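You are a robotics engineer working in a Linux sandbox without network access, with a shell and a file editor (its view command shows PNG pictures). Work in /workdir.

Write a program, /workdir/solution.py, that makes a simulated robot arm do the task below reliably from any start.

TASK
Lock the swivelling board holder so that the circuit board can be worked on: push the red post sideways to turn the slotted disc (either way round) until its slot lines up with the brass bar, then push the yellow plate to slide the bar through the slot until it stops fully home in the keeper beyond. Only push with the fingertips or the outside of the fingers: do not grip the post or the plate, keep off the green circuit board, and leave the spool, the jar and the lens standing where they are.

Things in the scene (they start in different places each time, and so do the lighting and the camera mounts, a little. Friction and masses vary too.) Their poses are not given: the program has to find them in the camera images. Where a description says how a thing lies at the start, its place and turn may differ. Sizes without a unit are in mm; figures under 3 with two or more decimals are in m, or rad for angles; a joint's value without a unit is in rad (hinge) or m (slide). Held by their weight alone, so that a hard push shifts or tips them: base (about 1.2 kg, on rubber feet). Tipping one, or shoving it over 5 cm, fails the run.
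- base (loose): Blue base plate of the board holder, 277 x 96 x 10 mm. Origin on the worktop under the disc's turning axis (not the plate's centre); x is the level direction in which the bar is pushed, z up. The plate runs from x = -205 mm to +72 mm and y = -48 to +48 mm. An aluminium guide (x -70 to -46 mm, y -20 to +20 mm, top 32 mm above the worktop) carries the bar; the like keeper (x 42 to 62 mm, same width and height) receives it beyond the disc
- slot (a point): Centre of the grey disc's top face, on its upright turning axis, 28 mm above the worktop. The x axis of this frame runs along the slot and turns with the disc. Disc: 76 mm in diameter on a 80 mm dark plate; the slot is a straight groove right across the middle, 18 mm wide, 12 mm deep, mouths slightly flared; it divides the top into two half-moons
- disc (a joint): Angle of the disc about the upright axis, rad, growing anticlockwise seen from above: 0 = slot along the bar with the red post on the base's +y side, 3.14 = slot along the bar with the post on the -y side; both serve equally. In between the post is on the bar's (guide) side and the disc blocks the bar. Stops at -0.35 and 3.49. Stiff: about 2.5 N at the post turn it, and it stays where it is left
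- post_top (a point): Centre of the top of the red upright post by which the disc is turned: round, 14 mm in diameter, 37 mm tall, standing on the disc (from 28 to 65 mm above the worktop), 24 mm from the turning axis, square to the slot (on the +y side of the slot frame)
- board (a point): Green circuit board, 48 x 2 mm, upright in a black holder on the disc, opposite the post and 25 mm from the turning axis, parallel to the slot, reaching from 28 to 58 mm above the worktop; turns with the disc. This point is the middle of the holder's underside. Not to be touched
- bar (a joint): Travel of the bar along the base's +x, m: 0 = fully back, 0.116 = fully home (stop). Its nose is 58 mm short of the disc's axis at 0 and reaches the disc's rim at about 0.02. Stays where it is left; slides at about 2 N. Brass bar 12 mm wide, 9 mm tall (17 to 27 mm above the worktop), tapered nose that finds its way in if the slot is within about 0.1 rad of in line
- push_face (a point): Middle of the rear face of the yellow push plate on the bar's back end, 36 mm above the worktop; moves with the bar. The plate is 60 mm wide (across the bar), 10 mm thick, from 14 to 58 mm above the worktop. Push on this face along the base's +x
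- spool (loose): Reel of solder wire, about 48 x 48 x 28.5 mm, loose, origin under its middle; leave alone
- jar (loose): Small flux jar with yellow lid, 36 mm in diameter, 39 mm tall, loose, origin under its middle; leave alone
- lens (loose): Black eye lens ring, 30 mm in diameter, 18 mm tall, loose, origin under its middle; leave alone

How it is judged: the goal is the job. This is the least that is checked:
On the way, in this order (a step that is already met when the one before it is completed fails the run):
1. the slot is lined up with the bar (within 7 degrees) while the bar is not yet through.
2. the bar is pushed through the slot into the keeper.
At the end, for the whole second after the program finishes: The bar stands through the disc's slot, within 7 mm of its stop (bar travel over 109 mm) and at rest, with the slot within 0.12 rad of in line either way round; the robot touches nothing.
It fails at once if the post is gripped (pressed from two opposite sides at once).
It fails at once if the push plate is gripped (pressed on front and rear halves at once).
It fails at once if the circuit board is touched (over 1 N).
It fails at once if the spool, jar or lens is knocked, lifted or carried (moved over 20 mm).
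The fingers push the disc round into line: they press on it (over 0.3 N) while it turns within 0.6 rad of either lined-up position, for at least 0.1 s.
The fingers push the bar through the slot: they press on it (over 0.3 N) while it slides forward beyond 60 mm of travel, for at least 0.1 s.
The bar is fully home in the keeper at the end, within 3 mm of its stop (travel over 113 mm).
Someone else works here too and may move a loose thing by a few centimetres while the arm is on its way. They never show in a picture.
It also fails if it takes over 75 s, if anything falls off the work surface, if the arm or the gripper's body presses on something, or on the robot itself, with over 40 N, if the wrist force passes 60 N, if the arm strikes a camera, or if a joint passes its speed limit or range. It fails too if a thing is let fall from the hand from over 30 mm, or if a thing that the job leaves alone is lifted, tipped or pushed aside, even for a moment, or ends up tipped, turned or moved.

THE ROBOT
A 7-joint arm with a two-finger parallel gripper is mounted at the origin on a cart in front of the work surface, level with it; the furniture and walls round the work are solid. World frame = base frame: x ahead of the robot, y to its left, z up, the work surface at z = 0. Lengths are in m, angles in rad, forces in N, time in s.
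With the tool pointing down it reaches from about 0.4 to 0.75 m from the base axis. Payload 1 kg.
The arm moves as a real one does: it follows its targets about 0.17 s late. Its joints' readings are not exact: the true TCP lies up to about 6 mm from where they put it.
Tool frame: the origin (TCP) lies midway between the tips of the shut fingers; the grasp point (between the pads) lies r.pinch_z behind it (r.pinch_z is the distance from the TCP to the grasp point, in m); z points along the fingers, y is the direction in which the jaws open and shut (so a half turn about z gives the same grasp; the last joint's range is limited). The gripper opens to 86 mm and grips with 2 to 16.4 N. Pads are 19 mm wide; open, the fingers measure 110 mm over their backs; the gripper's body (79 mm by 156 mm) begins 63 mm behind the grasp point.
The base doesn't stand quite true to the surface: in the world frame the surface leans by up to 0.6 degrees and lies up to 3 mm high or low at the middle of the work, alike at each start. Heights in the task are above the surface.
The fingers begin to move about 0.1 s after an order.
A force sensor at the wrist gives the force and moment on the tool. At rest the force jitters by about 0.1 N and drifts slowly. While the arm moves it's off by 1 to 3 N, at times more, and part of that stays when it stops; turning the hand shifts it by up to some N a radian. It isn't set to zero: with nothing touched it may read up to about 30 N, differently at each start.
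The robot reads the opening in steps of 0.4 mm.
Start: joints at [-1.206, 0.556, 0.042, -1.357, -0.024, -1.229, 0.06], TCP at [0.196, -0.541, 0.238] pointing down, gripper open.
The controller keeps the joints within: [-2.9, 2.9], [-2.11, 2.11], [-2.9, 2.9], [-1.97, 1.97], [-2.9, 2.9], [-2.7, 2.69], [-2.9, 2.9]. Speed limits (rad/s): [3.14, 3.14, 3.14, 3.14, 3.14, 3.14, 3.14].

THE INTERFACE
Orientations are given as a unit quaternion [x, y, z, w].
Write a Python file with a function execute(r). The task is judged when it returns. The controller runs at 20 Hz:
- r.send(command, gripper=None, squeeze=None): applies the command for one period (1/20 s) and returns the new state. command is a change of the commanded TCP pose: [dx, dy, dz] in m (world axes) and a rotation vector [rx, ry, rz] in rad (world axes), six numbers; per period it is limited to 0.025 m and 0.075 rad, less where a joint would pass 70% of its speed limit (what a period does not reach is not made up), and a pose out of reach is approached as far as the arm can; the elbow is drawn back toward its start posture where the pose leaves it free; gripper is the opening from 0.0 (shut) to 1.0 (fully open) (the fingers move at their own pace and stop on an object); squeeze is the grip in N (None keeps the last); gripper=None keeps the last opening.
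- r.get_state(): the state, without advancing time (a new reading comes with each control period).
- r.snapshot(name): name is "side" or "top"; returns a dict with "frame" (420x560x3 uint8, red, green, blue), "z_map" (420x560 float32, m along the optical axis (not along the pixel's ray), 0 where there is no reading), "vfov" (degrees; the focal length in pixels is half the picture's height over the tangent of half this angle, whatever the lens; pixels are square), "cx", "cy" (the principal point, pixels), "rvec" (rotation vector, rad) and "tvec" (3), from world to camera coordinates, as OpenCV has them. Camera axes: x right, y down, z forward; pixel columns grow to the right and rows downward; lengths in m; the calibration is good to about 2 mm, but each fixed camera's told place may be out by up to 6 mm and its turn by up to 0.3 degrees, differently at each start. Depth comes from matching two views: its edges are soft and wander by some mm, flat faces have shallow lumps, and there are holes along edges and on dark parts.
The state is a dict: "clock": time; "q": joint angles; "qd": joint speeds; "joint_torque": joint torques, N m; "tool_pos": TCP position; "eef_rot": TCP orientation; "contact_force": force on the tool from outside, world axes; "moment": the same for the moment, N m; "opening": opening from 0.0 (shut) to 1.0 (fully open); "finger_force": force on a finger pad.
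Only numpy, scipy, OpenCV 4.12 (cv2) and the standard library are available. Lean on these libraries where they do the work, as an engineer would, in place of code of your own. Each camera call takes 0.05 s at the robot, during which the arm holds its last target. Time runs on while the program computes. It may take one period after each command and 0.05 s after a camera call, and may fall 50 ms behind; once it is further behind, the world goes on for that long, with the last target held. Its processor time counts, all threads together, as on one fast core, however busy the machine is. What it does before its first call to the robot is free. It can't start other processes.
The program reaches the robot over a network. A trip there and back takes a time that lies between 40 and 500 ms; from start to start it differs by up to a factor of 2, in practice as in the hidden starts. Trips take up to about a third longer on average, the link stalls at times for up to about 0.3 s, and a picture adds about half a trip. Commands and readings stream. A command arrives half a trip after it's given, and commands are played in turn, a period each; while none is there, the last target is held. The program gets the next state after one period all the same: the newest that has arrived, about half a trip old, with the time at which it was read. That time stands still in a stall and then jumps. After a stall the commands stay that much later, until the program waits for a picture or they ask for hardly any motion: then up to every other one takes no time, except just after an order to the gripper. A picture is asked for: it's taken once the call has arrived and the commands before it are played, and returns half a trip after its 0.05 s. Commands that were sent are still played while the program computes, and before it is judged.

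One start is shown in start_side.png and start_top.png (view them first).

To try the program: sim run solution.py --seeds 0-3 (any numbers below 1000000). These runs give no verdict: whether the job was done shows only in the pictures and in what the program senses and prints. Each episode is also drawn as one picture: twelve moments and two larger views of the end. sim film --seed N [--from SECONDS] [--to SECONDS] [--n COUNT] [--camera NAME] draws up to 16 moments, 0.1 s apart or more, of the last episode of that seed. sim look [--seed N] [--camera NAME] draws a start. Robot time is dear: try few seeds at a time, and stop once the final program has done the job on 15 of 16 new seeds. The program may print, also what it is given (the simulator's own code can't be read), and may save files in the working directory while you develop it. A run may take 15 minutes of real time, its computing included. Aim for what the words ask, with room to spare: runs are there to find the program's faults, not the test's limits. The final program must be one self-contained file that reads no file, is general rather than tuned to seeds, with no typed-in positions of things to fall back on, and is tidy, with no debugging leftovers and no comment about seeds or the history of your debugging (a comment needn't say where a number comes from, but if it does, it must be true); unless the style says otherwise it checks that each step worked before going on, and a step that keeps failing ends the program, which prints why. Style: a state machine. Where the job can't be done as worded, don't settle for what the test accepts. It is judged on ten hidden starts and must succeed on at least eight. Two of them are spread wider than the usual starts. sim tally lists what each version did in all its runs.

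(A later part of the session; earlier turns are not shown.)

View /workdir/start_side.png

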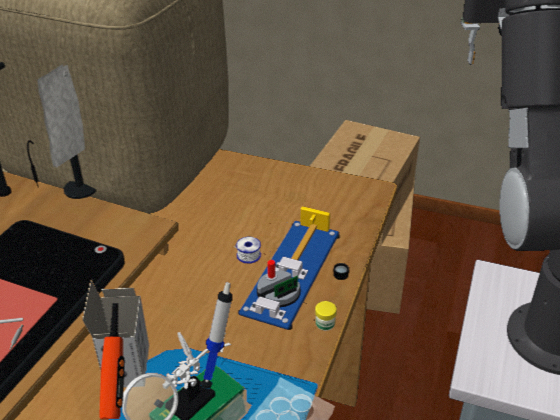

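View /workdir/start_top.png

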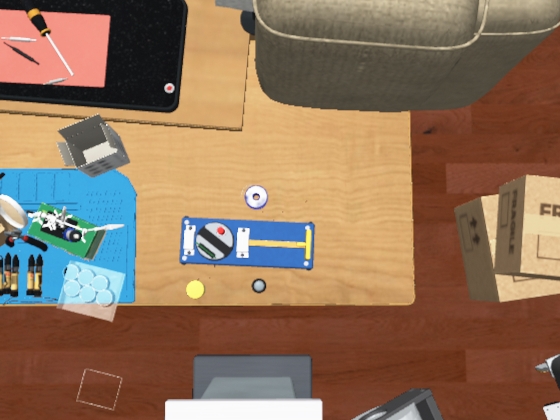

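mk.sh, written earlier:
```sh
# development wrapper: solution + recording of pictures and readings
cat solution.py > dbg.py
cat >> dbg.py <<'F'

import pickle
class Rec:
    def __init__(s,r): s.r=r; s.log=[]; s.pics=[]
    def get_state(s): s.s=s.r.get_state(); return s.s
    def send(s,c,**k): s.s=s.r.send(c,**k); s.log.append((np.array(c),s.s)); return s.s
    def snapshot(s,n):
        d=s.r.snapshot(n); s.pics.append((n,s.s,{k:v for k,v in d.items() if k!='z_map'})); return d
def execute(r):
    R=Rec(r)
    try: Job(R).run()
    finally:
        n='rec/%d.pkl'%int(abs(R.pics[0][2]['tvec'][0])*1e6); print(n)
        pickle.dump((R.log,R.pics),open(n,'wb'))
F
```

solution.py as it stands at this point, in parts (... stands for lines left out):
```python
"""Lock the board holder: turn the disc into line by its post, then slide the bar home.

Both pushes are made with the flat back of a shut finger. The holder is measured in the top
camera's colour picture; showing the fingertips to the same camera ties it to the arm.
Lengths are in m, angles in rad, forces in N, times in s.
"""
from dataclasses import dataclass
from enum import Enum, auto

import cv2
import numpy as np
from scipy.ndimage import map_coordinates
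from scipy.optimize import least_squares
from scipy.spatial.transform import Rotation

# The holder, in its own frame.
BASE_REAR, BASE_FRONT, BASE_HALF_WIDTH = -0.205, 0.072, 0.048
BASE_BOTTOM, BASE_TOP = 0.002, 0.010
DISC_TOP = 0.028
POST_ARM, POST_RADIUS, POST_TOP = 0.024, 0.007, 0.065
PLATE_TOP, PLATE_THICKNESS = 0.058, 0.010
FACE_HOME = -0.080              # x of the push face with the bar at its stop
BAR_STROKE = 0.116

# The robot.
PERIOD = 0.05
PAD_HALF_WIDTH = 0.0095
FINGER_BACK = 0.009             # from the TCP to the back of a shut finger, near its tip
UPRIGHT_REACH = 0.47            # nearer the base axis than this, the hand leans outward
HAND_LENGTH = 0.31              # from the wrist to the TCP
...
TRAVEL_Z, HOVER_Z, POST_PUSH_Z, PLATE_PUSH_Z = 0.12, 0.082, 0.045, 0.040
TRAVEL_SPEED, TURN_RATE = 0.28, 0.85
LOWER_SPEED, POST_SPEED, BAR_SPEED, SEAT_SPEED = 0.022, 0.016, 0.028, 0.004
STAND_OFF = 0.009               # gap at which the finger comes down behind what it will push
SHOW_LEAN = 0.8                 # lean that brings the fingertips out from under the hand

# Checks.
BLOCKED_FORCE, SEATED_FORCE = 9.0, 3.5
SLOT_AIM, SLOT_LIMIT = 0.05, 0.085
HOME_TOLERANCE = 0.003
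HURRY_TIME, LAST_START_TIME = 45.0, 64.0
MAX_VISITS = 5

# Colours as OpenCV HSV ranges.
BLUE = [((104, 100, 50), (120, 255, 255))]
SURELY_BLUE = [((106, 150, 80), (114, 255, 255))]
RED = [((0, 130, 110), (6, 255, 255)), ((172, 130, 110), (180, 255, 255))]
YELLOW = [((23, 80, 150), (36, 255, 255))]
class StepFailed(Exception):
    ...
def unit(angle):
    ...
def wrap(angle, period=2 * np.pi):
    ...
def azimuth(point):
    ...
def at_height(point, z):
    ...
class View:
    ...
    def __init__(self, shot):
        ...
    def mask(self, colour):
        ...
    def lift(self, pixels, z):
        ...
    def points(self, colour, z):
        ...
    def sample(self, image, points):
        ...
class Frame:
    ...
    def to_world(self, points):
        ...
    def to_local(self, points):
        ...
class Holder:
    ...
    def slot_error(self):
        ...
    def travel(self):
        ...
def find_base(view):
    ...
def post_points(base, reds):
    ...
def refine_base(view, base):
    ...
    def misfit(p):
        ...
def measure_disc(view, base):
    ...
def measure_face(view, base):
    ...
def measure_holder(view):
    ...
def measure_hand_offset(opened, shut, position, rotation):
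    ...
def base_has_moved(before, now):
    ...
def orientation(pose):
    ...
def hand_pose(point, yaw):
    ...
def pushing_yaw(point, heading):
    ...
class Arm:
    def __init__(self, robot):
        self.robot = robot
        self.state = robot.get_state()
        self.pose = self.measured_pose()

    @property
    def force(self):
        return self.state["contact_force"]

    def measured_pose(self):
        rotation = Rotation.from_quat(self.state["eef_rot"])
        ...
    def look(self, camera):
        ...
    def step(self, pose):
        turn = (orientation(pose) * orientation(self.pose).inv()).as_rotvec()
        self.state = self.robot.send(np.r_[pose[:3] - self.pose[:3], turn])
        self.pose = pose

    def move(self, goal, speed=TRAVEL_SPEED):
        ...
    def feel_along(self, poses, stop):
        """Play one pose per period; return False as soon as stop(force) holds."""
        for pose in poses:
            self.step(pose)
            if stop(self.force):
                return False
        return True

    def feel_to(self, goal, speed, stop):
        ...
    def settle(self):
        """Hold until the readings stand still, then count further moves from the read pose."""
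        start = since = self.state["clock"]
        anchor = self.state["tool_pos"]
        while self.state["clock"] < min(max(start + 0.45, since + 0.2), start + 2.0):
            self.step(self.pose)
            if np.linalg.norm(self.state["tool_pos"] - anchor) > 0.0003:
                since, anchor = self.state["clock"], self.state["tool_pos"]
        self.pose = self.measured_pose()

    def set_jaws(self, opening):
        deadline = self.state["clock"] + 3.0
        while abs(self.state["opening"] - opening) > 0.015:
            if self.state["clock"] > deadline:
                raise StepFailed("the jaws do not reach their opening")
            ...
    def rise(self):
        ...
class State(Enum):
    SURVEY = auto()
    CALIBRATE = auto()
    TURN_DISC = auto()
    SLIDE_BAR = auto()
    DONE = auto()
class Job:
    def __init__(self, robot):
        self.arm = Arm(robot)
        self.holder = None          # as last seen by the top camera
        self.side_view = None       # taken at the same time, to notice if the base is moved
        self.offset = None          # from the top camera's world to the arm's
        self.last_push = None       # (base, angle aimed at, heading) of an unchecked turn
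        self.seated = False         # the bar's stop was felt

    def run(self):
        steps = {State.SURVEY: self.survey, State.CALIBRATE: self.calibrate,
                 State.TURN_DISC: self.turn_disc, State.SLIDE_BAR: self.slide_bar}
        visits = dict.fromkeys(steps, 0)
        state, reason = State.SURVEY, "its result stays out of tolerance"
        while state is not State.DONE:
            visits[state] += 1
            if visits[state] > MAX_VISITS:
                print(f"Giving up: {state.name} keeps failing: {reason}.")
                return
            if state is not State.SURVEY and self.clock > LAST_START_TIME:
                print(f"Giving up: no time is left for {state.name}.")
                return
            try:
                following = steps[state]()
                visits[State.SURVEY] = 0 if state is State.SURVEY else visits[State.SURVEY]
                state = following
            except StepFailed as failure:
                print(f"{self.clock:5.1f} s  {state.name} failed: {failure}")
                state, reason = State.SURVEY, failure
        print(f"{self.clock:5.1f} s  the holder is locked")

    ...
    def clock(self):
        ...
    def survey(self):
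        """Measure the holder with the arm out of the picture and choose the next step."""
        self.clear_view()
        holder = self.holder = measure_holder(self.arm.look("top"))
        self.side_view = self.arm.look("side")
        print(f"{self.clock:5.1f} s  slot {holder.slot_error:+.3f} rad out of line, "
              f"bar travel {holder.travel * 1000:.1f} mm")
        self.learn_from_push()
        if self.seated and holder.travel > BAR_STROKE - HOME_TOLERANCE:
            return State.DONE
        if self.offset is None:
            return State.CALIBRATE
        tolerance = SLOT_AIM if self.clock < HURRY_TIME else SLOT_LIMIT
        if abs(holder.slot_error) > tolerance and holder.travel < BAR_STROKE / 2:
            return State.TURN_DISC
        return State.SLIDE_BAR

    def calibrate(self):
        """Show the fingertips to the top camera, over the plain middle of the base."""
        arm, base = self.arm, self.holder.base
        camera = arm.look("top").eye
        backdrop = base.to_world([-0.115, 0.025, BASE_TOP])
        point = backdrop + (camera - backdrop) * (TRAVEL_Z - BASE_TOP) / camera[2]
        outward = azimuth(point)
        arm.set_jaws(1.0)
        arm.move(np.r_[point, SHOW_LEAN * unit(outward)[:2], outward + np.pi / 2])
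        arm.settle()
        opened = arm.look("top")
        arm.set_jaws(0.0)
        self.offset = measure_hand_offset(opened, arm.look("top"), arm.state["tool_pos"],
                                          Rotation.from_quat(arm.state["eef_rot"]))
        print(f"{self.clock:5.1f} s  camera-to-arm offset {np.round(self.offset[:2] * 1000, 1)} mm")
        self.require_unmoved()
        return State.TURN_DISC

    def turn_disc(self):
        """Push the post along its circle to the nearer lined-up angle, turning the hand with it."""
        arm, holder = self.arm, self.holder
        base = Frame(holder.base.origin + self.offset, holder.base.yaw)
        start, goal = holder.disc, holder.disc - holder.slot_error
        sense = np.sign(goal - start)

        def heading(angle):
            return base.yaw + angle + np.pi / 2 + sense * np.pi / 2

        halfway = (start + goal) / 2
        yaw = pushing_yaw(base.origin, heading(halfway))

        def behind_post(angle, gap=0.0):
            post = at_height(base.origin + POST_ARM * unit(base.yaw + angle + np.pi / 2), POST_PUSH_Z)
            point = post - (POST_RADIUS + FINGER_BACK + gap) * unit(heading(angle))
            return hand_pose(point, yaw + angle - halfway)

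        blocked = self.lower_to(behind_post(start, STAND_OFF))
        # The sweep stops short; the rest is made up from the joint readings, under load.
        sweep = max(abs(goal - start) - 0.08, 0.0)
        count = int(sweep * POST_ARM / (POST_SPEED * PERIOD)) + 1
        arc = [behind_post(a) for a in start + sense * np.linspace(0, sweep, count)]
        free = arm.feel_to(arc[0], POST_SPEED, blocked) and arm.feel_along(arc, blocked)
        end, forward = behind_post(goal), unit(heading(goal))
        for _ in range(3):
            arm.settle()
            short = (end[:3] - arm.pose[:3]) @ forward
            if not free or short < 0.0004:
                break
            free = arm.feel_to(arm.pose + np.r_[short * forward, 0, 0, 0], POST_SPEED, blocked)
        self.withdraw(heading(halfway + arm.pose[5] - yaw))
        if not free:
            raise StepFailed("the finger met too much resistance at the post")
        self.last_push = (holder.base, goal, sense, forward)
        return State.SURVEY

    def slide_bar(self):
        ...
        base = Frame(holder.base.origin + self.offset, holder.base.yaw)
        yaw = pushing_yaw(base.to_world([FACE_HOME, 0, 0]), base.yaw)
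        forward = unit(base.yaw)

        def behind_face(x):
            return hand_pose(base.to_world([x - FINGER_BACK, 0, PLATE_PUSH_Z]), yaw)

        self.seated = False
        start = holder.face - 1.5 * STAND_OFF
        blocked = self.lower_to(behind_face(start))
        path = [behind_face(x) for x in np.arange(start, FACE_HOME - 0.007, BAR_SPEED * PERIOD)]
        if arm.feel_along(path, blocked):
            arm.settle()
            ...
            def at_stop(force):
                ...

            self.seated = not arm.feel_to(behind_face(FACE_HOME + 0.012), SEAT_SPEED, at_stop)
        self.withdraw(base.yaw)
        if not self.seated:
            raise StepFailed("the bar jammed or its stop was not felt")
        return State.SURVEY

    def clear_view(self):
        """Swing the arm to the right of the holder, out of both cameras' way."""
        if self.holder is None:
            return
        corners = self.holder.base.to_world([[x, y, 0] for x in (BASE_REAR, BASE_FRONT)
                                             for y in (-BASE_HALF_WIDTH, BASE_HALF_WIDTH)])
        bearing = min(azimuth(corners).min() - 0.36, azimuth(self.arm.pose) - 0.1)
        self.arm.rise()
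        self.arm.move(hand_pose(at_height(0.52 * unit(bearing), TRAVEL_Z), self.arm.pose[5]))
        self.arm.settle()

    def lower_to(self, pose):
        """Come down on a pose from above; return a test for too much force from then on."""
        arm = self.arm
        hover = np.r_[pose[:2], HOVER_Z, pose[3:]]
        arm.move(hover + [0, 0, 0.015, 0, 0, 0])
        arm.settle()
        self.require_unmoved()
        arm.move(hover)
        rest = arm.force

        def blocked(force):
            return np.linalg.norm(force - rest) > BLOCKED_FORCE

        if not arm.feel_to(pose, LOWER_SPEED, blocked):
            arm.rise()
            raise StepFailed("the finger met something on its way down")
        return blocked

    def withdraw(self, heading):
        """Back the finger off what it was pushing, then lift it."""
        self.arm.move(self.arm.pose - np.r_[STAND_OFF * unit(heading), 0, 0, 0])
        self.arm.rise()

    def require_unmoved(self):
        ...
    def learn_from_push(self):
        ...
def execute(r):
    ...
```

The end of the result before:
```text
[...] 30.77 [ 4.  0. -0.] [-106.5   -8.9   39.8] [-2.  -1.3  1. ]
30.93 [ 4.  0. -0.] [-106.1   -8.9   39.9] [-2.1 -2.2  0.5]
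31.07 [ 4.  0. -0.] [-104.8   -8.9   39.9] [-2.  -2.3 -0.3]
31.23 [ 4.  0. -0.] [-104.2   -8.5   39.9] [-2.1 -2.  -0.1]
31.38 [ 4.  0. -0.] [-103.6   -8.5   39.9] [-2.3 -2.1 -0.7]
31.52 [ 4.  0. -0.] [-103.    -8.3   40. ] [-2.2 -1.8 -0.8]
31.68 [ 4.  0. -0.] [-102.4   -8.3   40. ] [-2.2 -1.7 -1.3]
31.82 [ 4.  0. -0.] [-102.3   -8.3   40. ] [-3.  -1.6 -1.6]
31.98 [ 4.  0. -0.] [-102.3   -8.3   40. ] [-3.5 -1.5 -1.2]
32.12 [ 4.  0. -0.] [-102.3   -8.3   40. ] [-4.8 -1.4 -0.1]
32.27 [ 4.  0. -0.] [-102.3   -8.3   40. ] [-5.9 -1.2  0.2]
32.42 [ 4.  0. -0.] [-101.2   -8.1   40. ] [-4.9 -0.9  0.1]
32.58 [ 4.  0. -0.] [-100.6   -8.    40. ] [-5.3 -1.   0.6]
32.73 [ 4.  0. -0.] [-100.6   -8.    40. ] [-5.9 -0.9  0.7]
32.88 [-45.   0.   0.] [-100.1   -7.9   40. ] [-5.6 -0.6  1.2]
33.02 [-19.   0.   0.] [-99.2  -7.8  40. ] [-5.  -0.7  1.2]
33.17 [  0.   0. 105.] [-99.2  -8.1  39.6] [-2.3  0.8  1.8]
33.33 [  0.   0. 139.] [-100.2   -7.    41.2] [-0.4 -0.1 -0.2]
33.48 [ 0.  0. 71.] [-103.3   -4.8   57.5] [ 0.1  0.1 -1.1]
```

```bash
cd /workdir; python3 - <<'E'
s=open('solution.py').read()
def rep(a,b):
    global s
    assert s.count(a)==1,a
    s=s.replace(a,b)
rep("FACE_HOME = -0.080 ","FACE_HOME = -0.082 ")
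rep("BLOCKED_FORCE, SEATED_FORCE = 9.0, 3.5\n","""LANDING_FORCE, BLOCKED_FORCE = 5.0, 14.0
JAM_FORCE = 4.5                 # along the bar; little more than this slides the whole base
SEATED_RISE = 1.7               # above the force at which the bar slides
""")
rep("HOME_TOLERANCE = 0.003","HOME_TOLERANCE = 0.002")
rep("45.0, 64.0","42.0, 60.0")
rep("MAX_VISITS = 5","MAX_TRIES = 4")
rep("from dataclasses","from collections import Counter, deque\nfrom dataclasses")
rep('''        self.pose = self.measured_pose()

    @property
    def force(self):
        return self.state["contact_force"]
''','''        self.pose = self.measured_pose()
        self.forces = deque([self.state["contact_force"]], maxlen=5)

    @property
    def force(self):
        """Wrist force, averaged over the last few readings."""
        return np.mean(self.forces, axis=0)
''')
rep('''turn])
        self.pose = pose
''','''turn])
        self.forces.append(self.state["contact_force"])
        self.pose = pose
''')
rep("return False as soon as stop(force) holds","return False as soon as stop() holds")
rep("stop(self.force)","stop()")
rep('''(base, angle aimed at, heading) of an unchecked turn
        self.seated = False         # the bar's stop was felt
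''','''(base, goal, sense, direction) of a turn not yet checked
''')
a=s.index("        visits = dict");b=s.index("    @property\n    def clock")
s=s[:a]+'''        tries, reasons = Counter(), {}
        state = State.SURVEY
        while state is not State.DONE:
            if tries[state] >= MAX_TRIES:
                reason = reasons.get(state, "its result stays out of tolerance")
                print(f"Giving up: {state.name} keeps failing: {reason}.")
                return
            if state is not State.SURVEY and self.clock > LAST_START_TIME:
                print(f"Giving up: no time is left for {state.name}.")
                return
            tries[state] += 1
            try:
                state = steps[state]()
                tries[State.SURVEY] = 0
            except StepFailed as failure:
                self.report(f"{state.name} failed: {failure}")
                reasons[state], state = failure, State.SURVEY
        self.report("the holder is locked")

    def report(self, text):
        print(f"{self.clock:5.1f} s  {text}")

'''+s[b:]
a=s.index('        print(f"{self.clock:5.1f} s  slot');b=s.index("        if self.offset is None")
s=s[:a]+'''        self.report(f"slot {holder.slot_error:+.3f} rad out of line, "
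                    f"bar travel {holder.travel * 1000:.1f} mm")
        self.learn_from_push()
        return self.next_step()

    def next_step(self):
        holder = self.holder
        if holder.travel > BAR_STROKE - HOME_TOLERANCE:
            return State.DONE
'''+s[b:]
rep('''print(f"{self.clock:5.1f} s  camera-to''','''self.report(f"camera-to''')
rep('''        self.require_unmoved()
        return State.TURN_DISC''','''        self.require_unmoved()
        return self.next_step()''')
rep('''        blocked = self.lower_to(behind_post(start, STAND_OFF))
''','''        def blocked():
            return np.linalg.norm(arm.force - untouched) > BLOCKED_FORCE

        untouched = self.lower_to(behind_post(start, STAND_OFF))
''')
a=s.index("        self.seated = False");b=s.index("    def clear_view")
s=s[:a]+'''        def resists(limit):
            load = untouched - arm.force
            return load @ forward > limit or np.linalg.norm(load) > BLOCKED_FORCE

        start = holder.face - 1.5 * STAND_OFF
        untouched = self.lower_to(behind_face(start))
        path = [behind_face(x) for x in np.arange(start, FACE_HOME - 0.006, BAR_SPEED * PERIOD)]
        free = arm.feel_along(path, lambda: resists(JAM_FORCE))
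        if free:
            arm.settle()
            sliding = max((untouched - arm.force) @ forward, BAR_DRAG)
            arm.feel_to(behind_face(FACE_HOME + 0.008), SEAT_SPEED,
                        lambda: resists(sliding + SEATED_RISE))
        self.withdraw(base.yaw)
        if not free:
            raise StepFailed("the bar jammed")
        return State.SURVEY

'''+s[b:]
rep("BAR_STROKE = 0.116","BAR_STROKE, BAR_DRAG = 0.116, 2.0")
rep("return a test for too much force from then on.","return the force read there with nothing touched.")
a=s.index("        arm.move(hover)\n");b=s.index("    def withdraw")
s=s[:a]+'''        rest = arm.force[2]
        arm.move(hover)
        if not arm.feel_to(pose, LOWER_SPEED,
                           lambda: arm.state["contact_force"][2] - rest > LANDING_FORCE):
            arm.rise()
            raise StepFailed("the finger met something on its way down")
        return arm.force

'''+s[b:]
open('solution.py','w').write(s)
E
sh mk.sh; rm rec/*; sim run dbg.py --seeds 2-7; python3 an.py rec/*.pkl
```

View /workdir/v.png

```text
seed 2: ran (39.92 s, 0.38 s of it while the program computed)
  peaks (forces smoothed over 0.04 s; joint_speed as a share of its limit): {'wrist_N': 6.09, 'joint_speed': 0.45}
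  printed:
      0.0 s  slot -1.375 rad out of line, bar travel 8.5 mm
      6.2 s  camera-to-arm offset [-4.6 -5.7] mm
     22.3 s  slot -0.048 rad out of line, bar travel 8.5 mm
     38.1 s  slot -0.049 rad out of line, bar travel 116.5 mm
     38.1 s  the holder is locked
    rec/47366.pkl
seed 3: ran (38.83 s, 0.37 s of it while the program computed)
  peaks (forces smoothed over 0.04 s; joint_speed as a share of its limit): {'wrist_N': 5.85, 'joint_speed': 0.52}
  printed:
      0.0 s  slot +0.785 rad out of line, bar travel 5.0 mm
      6.2 s  camera-to-arm offset [-0.  1.] mm
     20.4 s  slot -0.021 rad out of line, bar travel 5.0 mm
     37.1 s  slot -0.021 rad out of line, bar travel 116.0 mm
     37.1 s  the holder is locked
    rec/57251.pkl
seed 4: ran (62.12 s, 0.4 s of it while the program computed)
  peaks (forces smoothed over 0.04 s; joint_speed as a share of its limit): {'wrist_N': 6.39, 'joint_speed': 0.45}
  printed:
      0.0 s  slot -1.363 rad out of line, bar travel 4.8 mm
      6.1 s  camera-to-arm offset [ 4.5 -8.2] mm
     21.9 s  slot -0.108 rad out of line, bar travel 4.8 mm
     33.4 s  slot +0.173 rad out of line, bar travel 4.8 mm
     45.3 s  slot -0.050 rad out of line, bar travel 4.8 mm
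     60.2 s  slot -0.050 rad out of line, bar travel 116.3 mm
     60.2 s  the holder is locked
    rec/52835.pkl
seed 5: ran (60.53 s, 0.83 s of it while the program computed)
  peaks (forces smoothed over 0.04 s; joint_speed as a share of its limit): {'wrist_N': 7.0, 'joint_speed': 0.53}
  printed:
      0.0 s  slot +0.706 rad out of line, bar travel 4.5 mm
      6.5 s  camera-to-arm offset [ 0.4 -4.7] mm
     20.1 s  slot +0.051 rad out of line, bar travel 4.5 mm
     31.9 s  slot -0.054 rad out of line, bar travel 4.5 mm
     43.2 s  slot +0.034 rad out of line, bar travel 4.5 mm
     58.6 s  slot +0.034 rad out of line, bar travel 116.0 mm
     58.6 s  the holder is locked
    rec/55470.pkl
seed 6: ran (37.77 s, 0.26 s of it while the program computed)
  peaks (forces smoothed over 0.04 s; joint_speed as a share of its limit): {'wrist_N': 5.88, 'joint_speed': 0.46}
  printed:
      0.0 s  slot -0.624 rad out of line, bar travel 7.5 mm
      5.7 s  camera-to-arm offset [ 1.3 -2.1] mm
     21.1 s  slot +0.001 rad out of line, bar travel 7.5 mm
     36.1 s  slot +0.000 rad out of line, bar travel 116.5 mm
     36.1 s  the holder is locked
    rec/85122.pkl
seed 7: ran (39.6 s, 0.64 s of it while the program computed)
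  peaks (forces smoothed over 0.04 s; joint_speed as a share of its limit): {'wrist_N': 7.32, 'joint_speed': 0.48}
  printed:
      0.0 s  slot +1.183 rad out of line, bar travel 10.3 mm
      6.5 s  camera-to-arm offset [ 1.4 -3.3] mm
     21.8 s  slot +0.027 rad out of line, bar travel 10.0 mm
     37.8 s  slot +0.026 rad out of line, bar travel 115.8 mm
     37.8 s  the holder is locked
    rec/81663.pkl
seed 2 drawn, picture: /workdir/pics/film_13_2.png
seed 3 drawn, picture: /workdir/pics/film_13_3.png
seed 4 drawn, picture: /workdir/pics/film_13_4.png
seed 5 drawn, picture: /workdir/pics/film_13_5.png
seed 6 drawn, picture: /workdir/pics/film_13_6.png
seed 7 drawn, picture: /workdir/pics/film_13_7.png
6 run
rec/47366.pkl q range [-1.21  0.51 -0.4  -1.79 -0.2  -1.27 -2.16] [ 0.21  0.81  0.66 -1.37  0.55 -0.65  1.9 ] face -0.08149999999999988
rec/52835.pkl q range [-1.21  0.52 -0.36 -1.71 -0.22 -1.27 -2.12] [ 0.1   0.93  0.67 -1.2   0.53 -0.7   2.  ] face -0.08174999999999988
rec/55470.pkl q range [-1.21  0.5  -0.22 -1.84 -0.02 -1.26 -2.25] [ 0.13  0.75  0.62 -1.37  0.55 -0.62  0.57] face -0.08199999999999988
rec/57251.pkl q range [-1.21  0.52 -0.17 -1.76 -0.02 -1.27 -2.13] [ 0.11  0.81  0.67 -1.37  0.49 -0.71  0.06] face -0.08199999999999988
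rec/81663.pkl q range [-1.21  0.51 -0.18 -1.88 -0.02 -1.27 -2.16] [ 0.05  0.87  0.66 -1.36  0.51 -0.6   0.92] face -0.08224999999999988
rec/85122.pkl q range [-1.21  0.48 -0.37 -1.88 -0.05 -1.26 -2.23] [ 0.26  0.79  0.64 -1.37  0.56 -0.6   1.24] face -0.08149999999999988
```

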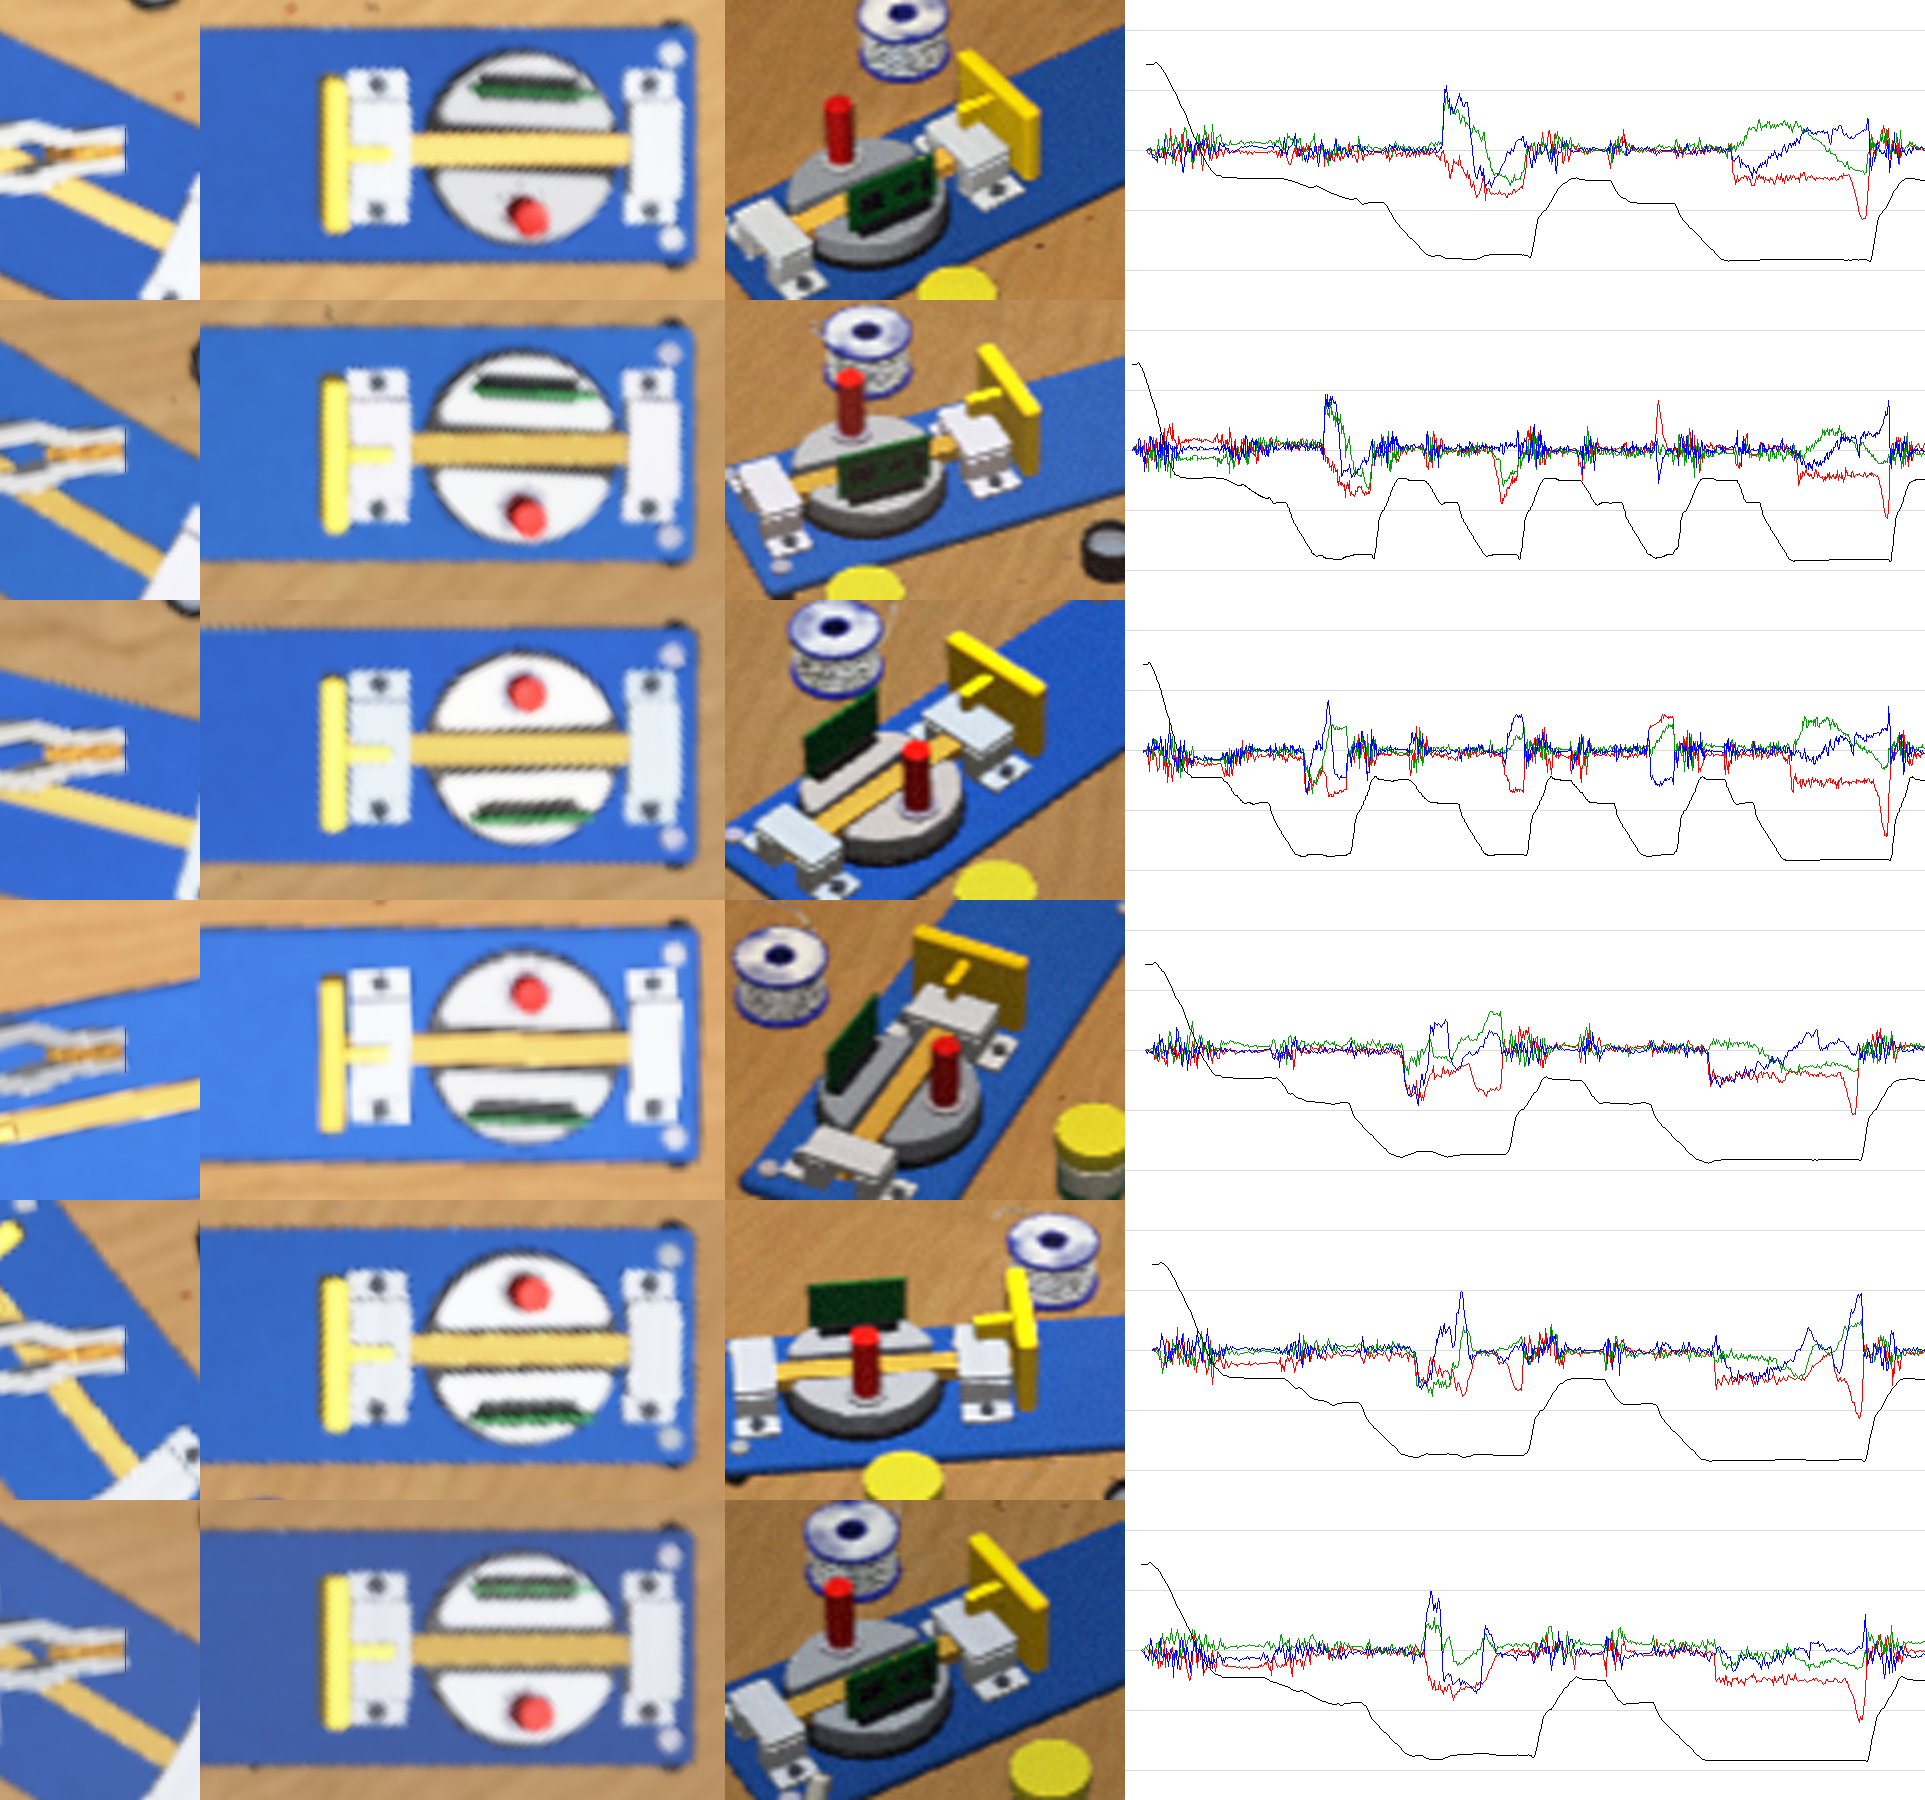

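```bash
cd /workdir; cat > an3.py <<'E'
from solution import *
import pickle,sys
for fn in sys.argv[1:]:
    log,pics=pickle.load(open(fn,'rb'))
    tops=[(s,View(d)) for n,s,d in pics if n=='top']
    s,v=[t for t in tops if t[0]['opening']<.1][0];R=Rotation.from_quat(s['eef_rot'])
    off=measure_hand_offset([t for t in tops if t[0]['opening']>.9][-1][1],v,s['tool_pos'],R)
    H=[(s['clock'],measure_holder(v)) for s,v in tops[:1]+tops[4:]]
    print(fn)
    for (t0,h0),(t1,h1) in zip(H[:-2],H[1:-1]):
        b=Frame(h0.base.origin+off,h0.base.yaw);Rz=Rotation.from_euler('z',b.yaw).as_matrix()
        print('TURN',round(h0.disc,3),round(h1.disc,3),'base shift',(h1.base.origin-h0.base.origin).round(4),'post x',round(-24*np.sin(h1.disc),1))
        L=[(c,s) for c,s in log if t0<s['clock']<t1 and s['tool_pos'][2]<.05];F0=L[0][1]['contact_force']
        for c,s in L[-60::2]:
            Rm=Rotation.from_quat(s['eef_rot']).as_matrix()
            print(' %.2f'%s['clock'],(c[:2]@Rz[:2,:2]*20000).round(0),(b.to_local(s['tool_pos'])*1000).round(1),round(wrap(azimuth(Rm[:,1])-b.yaw,np.pi),2),((s['contact_force']-F0)@Rz).round(1),round(s['opening'],3))
E
python3 an3.py rec/52835.pkl rec/55470.pkl
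```

```text
rec/52835.pkl
TURN 1.778 3.033 base shift [0.0003 0.0017 0.    ] post x -2.6
 15.91 [  9. -17.] [-30.5  -6.6  40. ] -0.65 [-2.3  2.   3.1] 0.004
 16.01 [ 10. -17.] [-30.2  -8.4  40.1] -0.58 [-3.1  1.5  1.8] 0.004
 16.11 [ 11. -16.] [-29.8 -10.1  40.3] -0.52 [-2.8  1.5  0.3] 0.004
 16.21 [ 12. -15.] [-29.3 -11.7  40.5] -0.45 [-3.4  2.2 -0.9] 0.004
 16.31 [ 13. -14.] [-28.8 -13.3  40.8] -0.38 [-3.6  0.7 -2.9] 0.004
 16.41 [ 14. -13.] [-27.9 -15.3  41.6] -0.32 [-3.5  1.3 -2.5] 0.004
 16.51 [ 15. -12.] [-26.7 -17.4  42.6] -0.25 [-3.4  0.7 -2.4] 0.004
 16.61 [0. 0.] [-25.5 -19.3  43.1] -0.18 [-4.  -1.3 -2.4] 0.004
 16.71 [0. 0.] [-24.3 -20.8  43. ] -0.13 [-3.4 -0.5 -2.3] 0.004
 16.81 [0. 0.] [-23.4 -21.7  43.1] -0.1 [-3.8  0.1 -2.3] 0.004
 16.91 [0. 0.] [-22.1 -23.   43.9] -0.09 [-3.7  0.3 -1.9] 0.004
 17.01 [0. 0.] [-20.7 -23.6  44.3] -0.08 [-4.  -1.4 -2.8] 0.004
 17.11 [0. 0.] [-20.  -23.7  44.8] -0.08 [-4.3 -1.6 -2.9] 0.004
 17.21 [0. 0.] [-19.5 -23.8  45.1] -0.08 [-4.4 -2.  -2.6] 0.004
 17.31 [0. 0.] [-18.8 -23.6  45.2] -0.08 [-4.2 -2.1 -2.7] 0.004
 17.41 [0. 0.] [-17.9 -23.1  45.2] -0.08 [-4.  -2.5 -2.6] 0.004
 17.51 [0. 0.] [-17.6 -22.9  45.2] -0.08 [-3.7 -2.6 -2.4] 0.004
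 17.61 [0. 0.] [-17.6 -22.9  45.2] -0.08 [-3.7 -2.8 -2.2] 0.004
 17.71 [16. -0.] [-17.6 -22.9  45.2] -0.08 [-3.7 -2.8 -2.3] 0.004
 17.81 [0. 0.] [-17.6 -22.9  45.2] -0.08 [-3.6 -2.9 -1.9] 0.004
 17.91 [0. 0.] [-17.4 -23.1  45.2] -0.08 [-4.1 -2.2 -1.5] 0.004
 18.01 [0. 0.] [-16.5 -23.4  45.2] -0.08 [-4.2 -3.1 -1.6] 0.004
 18.11 [0. 0.] [-16.  -23.6  45.2] -0.08 [-4.  -3.5 -1.7] 0.004
 18.21 [0. 0.] [-16.  -23.5  45.2] -0.08 [-4.3 -3.7 -1.6] 0.004
 18.31 [-19.   1.] [-16.  -23.3  45.3] -0.08 [-4.1 -3.8 -1.5] 0.004
 18.41 [-53.   4.] [-15.9 -23.2  45.3] -0.08 [-4.2 -3.9 -1. ] 0.004
 18.51 [-19.   1.] [-15.9 -22.5  45.3] -0.08 [-3.3 -3.1 -0.6] 0.004
 18.61 [0. 0.] [-15.9 -22.2  44.9] -0.08 [-1.1 -1.6  0.1] 0.004
 18.71 [0. 0.] [-17.9 -18.1  41.9] -0.07 [-0.1 -0.5 -1.3] 0.004
 18.81 [0. 0.] [-21.3 -19.2  44.9] -0.08 [-1.1 -1.1 -2. ] 0.004
TURN 3.033 3.314 base shift [ 0. -0.  0.] post x 4.1
 26.89 [15. -2.] [-24.4 -21.   48. ] -0.11 [-0.   0.6  0.3] 0.004
 26.99 [15. -2.] [-24.4 -20.9  46. ] -0.11 [0.  0.3 0.2] 0.004
 27.09 [15. -2.] [-24.4 -20.6  44.8] -0.11 [-0.1 -0.   0.3] 0.004
 27.19 [15. -2.] [-23.8 -19.6  43.7] -0.11 [0.4 0.3 0.2] 0.004
 27.29 [15. -2.] [-22.4 -20.3  43.6] -0.11 [0.2 0.1 0.1] 0.004
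 27.39 [15. -2.] [-20.8 -21.6  44.5] -0.11 [ 0.1 -0.1  0.1] 0.004
 27.49 [0. 0.] [-19.4 -22.2  44.8] -0.11 [-0.2 -0.1 -0.1] 0.004
 27.59 [0. 0.] [-18.3 -22.7  44.9] -0.11 [-0.2 -0.1  0.2] 0.004
 27.69 [0. 0.] [-17.8 -22.9  45.1] -0.11 [-0.5 -0.2  0.1] 0.004
 27.79 [0. 0.] [-17.6 -22.8  45.1] -0.11 [-0.9 -0.6 -0.1] 0.004
 27.89 [0. 0.] [-17.5 -22.8  45.1] -0.11 [-1.5 -0.6  0.1] 0.004
 27.99 [14.  0.] [-17.5 -22.8  45. ] -0.11 [-2.1 -0.8  0. ] 0.004
 28.09 [14. -0.] [-17.5 -22.8  45.1] -0.11 [-2.4 -0.7  0. ] 0.004
 28.19 [14.  0.] [-17.5 -22.8  45.1] -0.11 [-3.2 -0.8 -0.3] 0.004
 28.29 [0. 0.] [-16.6 -23.1  45.1] -0.11 [-4.1 -1.5  0.3] 0.004
 28.39 [0. 0.] [-15.1 -23.6  45.1] -0.11 [-4.5 -2.4  0.3] 0.004
 28.49 [0. 0.] [-13.5 -23.8  45.1] -0.11 [-4.2 -3.  -0.6] 0.004
 28.59 [0. 0.] [-12.3 -23.2  45.2] -0.11 [-3.7 -2.6 -0.1] 0.004
 28.69 [0. 0.] [-11.4 -22.6  45.2] -0.11 [-3.8 -2.6  0.5] 0.004
 28.79 [0. 0.] [-11.  -22.3  45.2] -0.11 [-3.1 -2.6 -0. ] 0.004
 28.89 [0. 0.] [-10.8 -22.2  45.2] -0.11 [-3.2 -2.3  0.1] 0.004
 28.99 [0. 0.] [-10.8 -22.1  45.2] -0.11 [-2.8 -1.9  0.1] 0.004
 29.09 [0. 0.] [-10.6 -21.8  45.2] -0.11 [-2.6 -2.   0.2] 0.004
 29.19 [0. 0.] [-10.6 -21.8  45.2] -0.11 [-2.8 -1.9  0.3] 0.004
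 29.29 [-19.   2.] [-10.7 -21.8  45.2] -0.11 [-2.4 -1.8  0.2] 0.004
 29.39 [-53.   6.] [-10.7 -21.8  45.2] -0.11 [-2.4 -1.8  0.2] 0.004
 29.49 [-19.   2.] [-10.7 -21.8  45.2] -0.11 [-2.5 -1.8  0.1] 0.004
 29.59 [0. 0.] [-10.7 -20.2  43.7] -0.1 [-1.  -0.9  1.3] 0.004
 29.69 [0. 0.] [-13.3 -15.3  40.3] -0.1 [ 0.2 -0.1 -0.9] 0.004
 29.79 [0. 0.] [-15.2 -17.9  45.3] -0.1 [ 0.2 -1.5  0. ] 0.004
TURN 3.314 3.092 base shift [-0.0004 -0.0005  0.    ] post x -1.2
 39.23 [-15.  -3.] [ 27.1 -19.5  49.1] 0.17 [0. 0. 0.] 0.004
 39.33 [-15.  -3.] [ 27.1 -19.5  47. ] 0.17 [-0.1 -0.1 -0.4] 0.004
 39.42 [-15.  -3.] [ 26.6 -19.2  45.4] 0.17 [-0.2  0.  -0.3] 0.004
 39.52 [-15.  -3.] [ 26.  -19.2  45. ] 0.17 [-0.1 -0.4 -0.2] 0.004
 39.62 [-15.  -3.] [ 25.3 -18.5  44. ] 0.18 [ 0.7 -0.3 -0.7] 0.004
 39.73 [-15.  -3.] [ 24.4 -18.   43.3] 0.18 [ 0.7 -0.1 -0.4] 0.004
 39.83 [0. 0.] [ 22.1 -18.6  42.5] 0.18 [ 0.1  0.3 -0.5] 0.004
 39.92 [-21. -17.] [ 19.8 -19.3  41.8] 0.17 [0.9 0.5 0.6] 0.004
 40.02 [0. 0.] [ 19.8 -19.4  42.2] 0.16 [ 1.7  0.1 -1.4] 0.004
 40.12 [0. 0.] [ 18.7 -20.2  42.2] 0.12 [ 3.9 -0.1 -2.8] 0.004
 40.23 [0. 0.] [ 15.7 -21.4  42.4] 0.09 [ 3.3 -0.3 -2.8] 0.004
 40.33 [0. 0.] [ 14.2 -22.   42.6] 0.08 [ 2.5 -0.3 -2.3] 0.004
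 40.42 [0. 0.] [ 14.  -22.2  43.4] 0.08 [ 1.7  0.4 -1.4] 0.004
 40.52 [0. 0.] [ 14.  -22.4  43.6] 0.08 [ 1.2  0.5 -1.2] 0.004
 40.62 [0. 0.] [ 14.  -22.8  44. ] 0.08 [ 0.7  0.3 -1. ] 0.004
 40.73 [0. 0.] [ 14.  -23.5  45. ] 0.08 [ 0.3 -0.3 -0.7] 0.004
 40.83 [0. 0.] [ 14.1 -23.8  45.3] 0.08 [ 0.  -0.3 -0.5] 0.004
 40.92 [0. 0.] [ 14.1 -23.7  45.3] 0.08 [ 0.  -0.2 -0.5] 0.004
 41.02 [19.  1.] [ 14.2 -23.6  45.3] 0.08 [-0.1 -0.2 -0.4] 0.004
 41.12 [53.  4.] [ 14.2 -23.6  45.4] 0.08 [ 0.  -0.1 -0.6] 0.004
 41.23 [19.  1.] [ 15.1 -24.1  45.7] 0.08 [-0.8 -0.6 -0.8] 0.004
 41.33 [0. 0.] [ 19.9 -24.5  48.2] 0.08 [-0.  -0.4 -0.3] 0.004
rec/55470.pkl
TURN 0.706 0.051 base shift [-0.  0.  0.] post x -1.2
 13.59 [14. 15.] [-24.1  16.   45.5] 0.41 [-1.8 -2.1 -1.2] 0.004
 13.69 [15. 14.] [-23.   17.6  45.4] 0.34 [-2.2 -3.1 -1.2] 0.004
 13.79 [16. 13.] [-21.8  19.1  45.4] 0.27 [-2.2 -2.6 -0.3] 0.004
 13.89 [0. 0.] [-20.6  20.5  45.4] 0.2 [-2.  -2.7 -0. ] 0.004
 13.99 [0. 0.] [-19.1  21.8  45.4] 0.14 [-2.3 -2.9  0.7] 0.004
 14.09 [0. 0.] [-18.   22.6  45.4] 0.11 [-2.  -2.3  0.1] 0.004
 14.19 [0. 0.] [-17.6  22.9  45.4] 0.09 [-1.3 -2.   0.7] 0.004
 14.29 [0. 0.] [-17.7  23.5  45.2] 0.08 [-1.5 -1.8  0.4] 0.004
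 14.39 [0. 0.] [-17.7  23.5  45.2] 0.08 [-1.3 -1.6  0.2] 0.004
 14.49 [0. 0.] [-17.7  23.5  45.2] 0.08 [-1.2 -1.1  1.1] 0.004
 14.59 [12. -0.] [-17.8  23.7  44.6] 0.08 [-1.3 -0.5  1.5] 0.004
 14.69 [0. 0.] [-17.8  23.7  44.3] 0.08 [-1.5 -0.2  1.9] 0.004
 14.79 [0. 0.] [-17.8  23.7  44. ] 0.08 [-2.4  0.6  3. ] 0.004
 14.89 [0. 0.] [-17.7  23.5  43.6] 0.08 [-3.1  1.   4. ] 0.004
 14.99 [0. 0.] [-17.5  23.5  43.5] 0.08 [-3.2  1.7  3.2] 0.004
 15.09 [0. 0.] [-17.   23.7  43.6] 0.08 [-3.1  1.9  1.5] 0.004
 15.19 [0. 0.] [-16.6  23.8  43.7] 0.08 [-3.3  2.   0.1] 0.004
 15.29 [0. 0.] [-16.3  23.8  43.9] 0.08 [-3.3  1.9 -1.3] 0.004
 15.39 [0. 0.] [-16.2  23.7  44. ] 0.08 [-3.   1.6 -2.1] 0.004
 15.49 [0. 0.] [-16.2  23.4  44.4] 0.08 [-3.1  1.9 -2.1] 0.004
 15.59 [0. 0.] [-16.1  23.1  44.7] 0.08 [-3.1  1.6 -2.3] 0.004
 15.69 [0. 0.] [-16.1  23.1  44.7] 0.08 [-2.8  1.6 -2.5] 0.004
 15.79 [0. 0.] [-16.1  22.9  44.9] 0.08 [-2.8  1.7 -2.2] 0.004
 15.89 [0. 0.] [-16.1  22.9  44.9] 0.08 [-2.9  1.7 -2.4] 0.004
 15.99 [0. 0.] [-16.1  22.8  44.9] 0.08 [-2.8  1.8 -2.3] 0.004
 16.09 [-44.  -4.] [-16.1  22.9  44.9] 0.08 [-2.7  1.8 -2.4] 0.004
 16.19 [-44.  -4.] [-16.1  22.8  44.9] 0.08 [-2.7  1.8 -2.2] 0.004
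 16.29 [0. 0.] [-16.   21.5  45.4] 0.08 [-0.4  0.6 -0.8] 0.004
 16.39 [0. 0.] [-18.   19.3  46.4] 0.08 [ 0.6 -0.7 -0.1] 0.004
 16.49 [0. 0.] [-22.8  20.2  46.4] 0.08 [ 0.1 -0.2 -0.4] 0.004
TURN 0.051 -0.054 base shift [ 0. -0.  0.] post x 1.3
 26.53 [15.  1.] [-25.2  23.3  45.2] 0.05 [ 0.2 -0.  -0.5] 0.004
 26.63 [15.  1.] [-24.7  23.6  44.8] 0.05 [ 0.1 -0.  -0.6] 0.004
 26.73 [15.  1.] [-22.8  24.6  44.4] 0.05 [-0.   0.  -0.4] 0.004
 26.83 [0. 0.] [-20.7  24.2  44.5] 0.05 [-0.3  0.1 -0.6] 0.004
 26.93 [0. 0.] [-17.9  24.   44.9] 0.05 [ 0.1  0.2 -0.1] 0.004
 27.03 [0. 0.] [-16.6  24.   45. ] 0.05 [ 0.  -0.1 -0.6] 0.004
 27.13 [0. 0.] [-16.4  23.8  45.1] 0.05 [-0.1 -0.4 -0.5] 0.004
 27.23 [0. 0.] [-16.2  23.8  45.2] 0.05 [-0.2 -0.  -0.6] 0.004
 27.33 [0. 0.] [-16.3  23.7  45.2] 0.05 [-0.1  0.  -0.6] 0.004
 27.43 [14. -0.] [-16.2  23.7  45.2] 0.05 [-0.2 -0.1 -0.7] 0.004
 27.53 [0. 0.] [-16.3  23.7  45.3] 0.05 [-0.   0.1 -0.6] 0.004
 27.63 [0. 0.] [-16.3  23.4  45.4] 0.05 [-0.3  0.2 -0.4] 0.004
 27.73 [0. 0.] [-16.1  23.4  45.5] 0.05 [-1.1 -0.2 -1. ] 0.004
 27.83 [0. 0.] [-16.   23.4  45.5] 0.05 [-1.7 -0.2 -1.3] 0.004
 27.93 [0. 0.] [-16.   23.4  45.5] 0.05 [-1.8 -0.2 -0.6] 0.004
 28.03 [12.  0.] [-16.   23.4  45.4] 0.05 [-2.2  0.2  1. ] 0.004
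 28.13 [0. 0.] [-16.   23.4  45.4] 0.05 [-2.6  0.1  0.9] 0.004
 28.23 [0. 0.] [-15.7  23.4  45.4] 0.05 [-3.2  0.1  1.3] 0.004
 28.33 [0. 0.] [-14.9  23.7  45.4] 0.05 [-3.1  0.4  1.9] 0.004
 28.43 [0. 0.] [-14.3  23.8  45.4] 0.05 [-3.   0.5  2.2] 0.004
 28.53 [0. 0.] [-14.   23.9  45.4] 0.05 [-3.2  1.   2.3] 0.004
 28.63 [0. 0.] [-13.9  23.9  45.4] 0.05 [-2.8  1.1  2.5] 0.004
 28.73 [0. 0.] [-13.8  24.   45.4] 0.05 [-3.2  1.1  2.5] 0.004
 28.83 [0. 0.] [-13.8  24.   45.4] 0.05 [-3.   1.1  2.4] 0.004
 28.93 [-19.  -1.] [-13.7  24.   45.4] 0.05 [-3.1  1.1  2.5] 0.004
 29.03 [-53.  -3.] [-13.6  24.   45.3] 0.05 [-3.   1.   2.6] 0.004
 29.13 [-19.  -1.] [-13.5  24.   45.3] 0.05 [-3.1  1.1  2.1] 0.004
 29.23 [0. 0.] [-13.4  23.3  44.9] 0.05 [-1.1  1.9  0.2] 0.004
 29.33 [0. 0.] [-14.9  20.7  44.9] 0.05 [0.3 0.1 0.1] 0.004
 29.43 [0. 0.] [-18.6  22.8  44.6] 0.05 [-0.2  0.5 -1.9] 0.004
TURN -0.054 0.034 base shift [ 0. -0.  0.] post x -0.8
 37.58 [-15.   1.] [25.1 22.4 50. ] -0.06 [0. 0. 0.] 0.004
 37.67 [-15.   1.] [25.1 22.4 47.8] -0.06 [ 0.2  0.7 -0.1] 0.004
 37.77 [-15.   1.] [24.8 22.6 46.1] -0.06 [ 0.3  0.7 -0.1] 0.004
 37.88 [-15.   1.] [23.6 22.5 45.6] -0.06 [ 0.4  0.4 -0.1] 0.004
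 37.98 [-15.   1.] [22.1 22.7 45. ] -0.06 [0.9 0.  0.4] 0.004
 38.08 [-15.   1.] [20.6 23.  44.4] -0.06 [ 1.   0.5 -0.4] 0.004
 38.17 [0. 0.] [19.  23.3 43.9] -0.06 [ 0.5  0.7 -0.2] 0.004
 38.27 [0. 0.] [17.7 23.5 43.3] -0.06 [1.2 0.6 0.8] 0.004
 38.38 [0. 0.] [17.7 23.4 43.3] -0.06 [2.1 0.7 1.7] 0.004
 38.48 [0. 0.] [17.6 23.5 43.6] -0.05 [ 2.5  0.3 -1.1] 0.004
 38.58 [0. 0.] [17.5 23.5 43.8] -0.06 [ 2.6 -0.1 -2.4] 0.004
 38.67 [0. 0.] [17.3 23.5 44.3] -0.06 [ 2.7  0.5 -2.3] 0.004
 38.77 [0. 0.] [17.3 23.5 44.6] -0.06 [ 2.7  0.5 -2.6] 0.004
 38.88 [0. 0.] [17.1 23.5 44.8] -0.06 [ 2.8  0.6 -2.6] 0.004
 38.98 [0. 0.] [17.1 23.5 44.9] -0.06 [ 2.9  0.9 -2.9] 0.004
 39.08 [0. 0.] [17.  23.5 44.9] -0.06 [ 2.9  1.1 -2.8] 0.004
 39.17 [-10.   0.] [16.9 23.5 45. ] -0.06 [ 3.   1.2 -3. ] 0.004
 39.27 [0. 0.] [16.8 23.5 45.1] -0.06 [ 3.   1.2 -2.7] 0.004
 39.38 [0. 0.] [16.6 23.5 45.1] -0.06 [ 3.6  1.7 -2.8] 0.004
 39.48 [0. 0.] [16.2 23.6 45.2] -0.06 [ 3.3  1.9 -2.7] 0.004
 39.58 [0. 0.] [15.9 23.7 45.2] -0.06 [ 3.5  2.  -2.3] 0.004
 39.67 [0. 0.] [15.7 23.7 45.2] -0.06 [ 3.5  2.3 -2.5] 0.004
 39.77 [0. 0.] [15.6 23.7 45.2] -0.06 [ 3.3  2.2 -2.4] 0.004
 39.88 [19. -1.] [15.6 23.7 45.2] -0.06 [ 3.4  2.3 -2.4] 0.004
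 39.98 [53. -3.] [15.6 23.7 45.2] -0.06 [ 3.4  2.4 -2.2] 0.004
 40.08 [19. -1.] [15.5 23.7 45.2] -0.06 [ 3.3  2.5 -2.4] 0.004
 40.17 [0. 0.] [15.4 23.7 45.2] -0.06 [ 3.3  1.8 -2.9] 0.004
 40.27 [0. 0.] [16.  20.3 47.9] -0.06 [ 0.1  0.1 -0.1] 0.004
 40.38 [0. 0.] [18.2 20.7 48.7] -0.06 [ 0.   0.8 -0.1] 0.004
```

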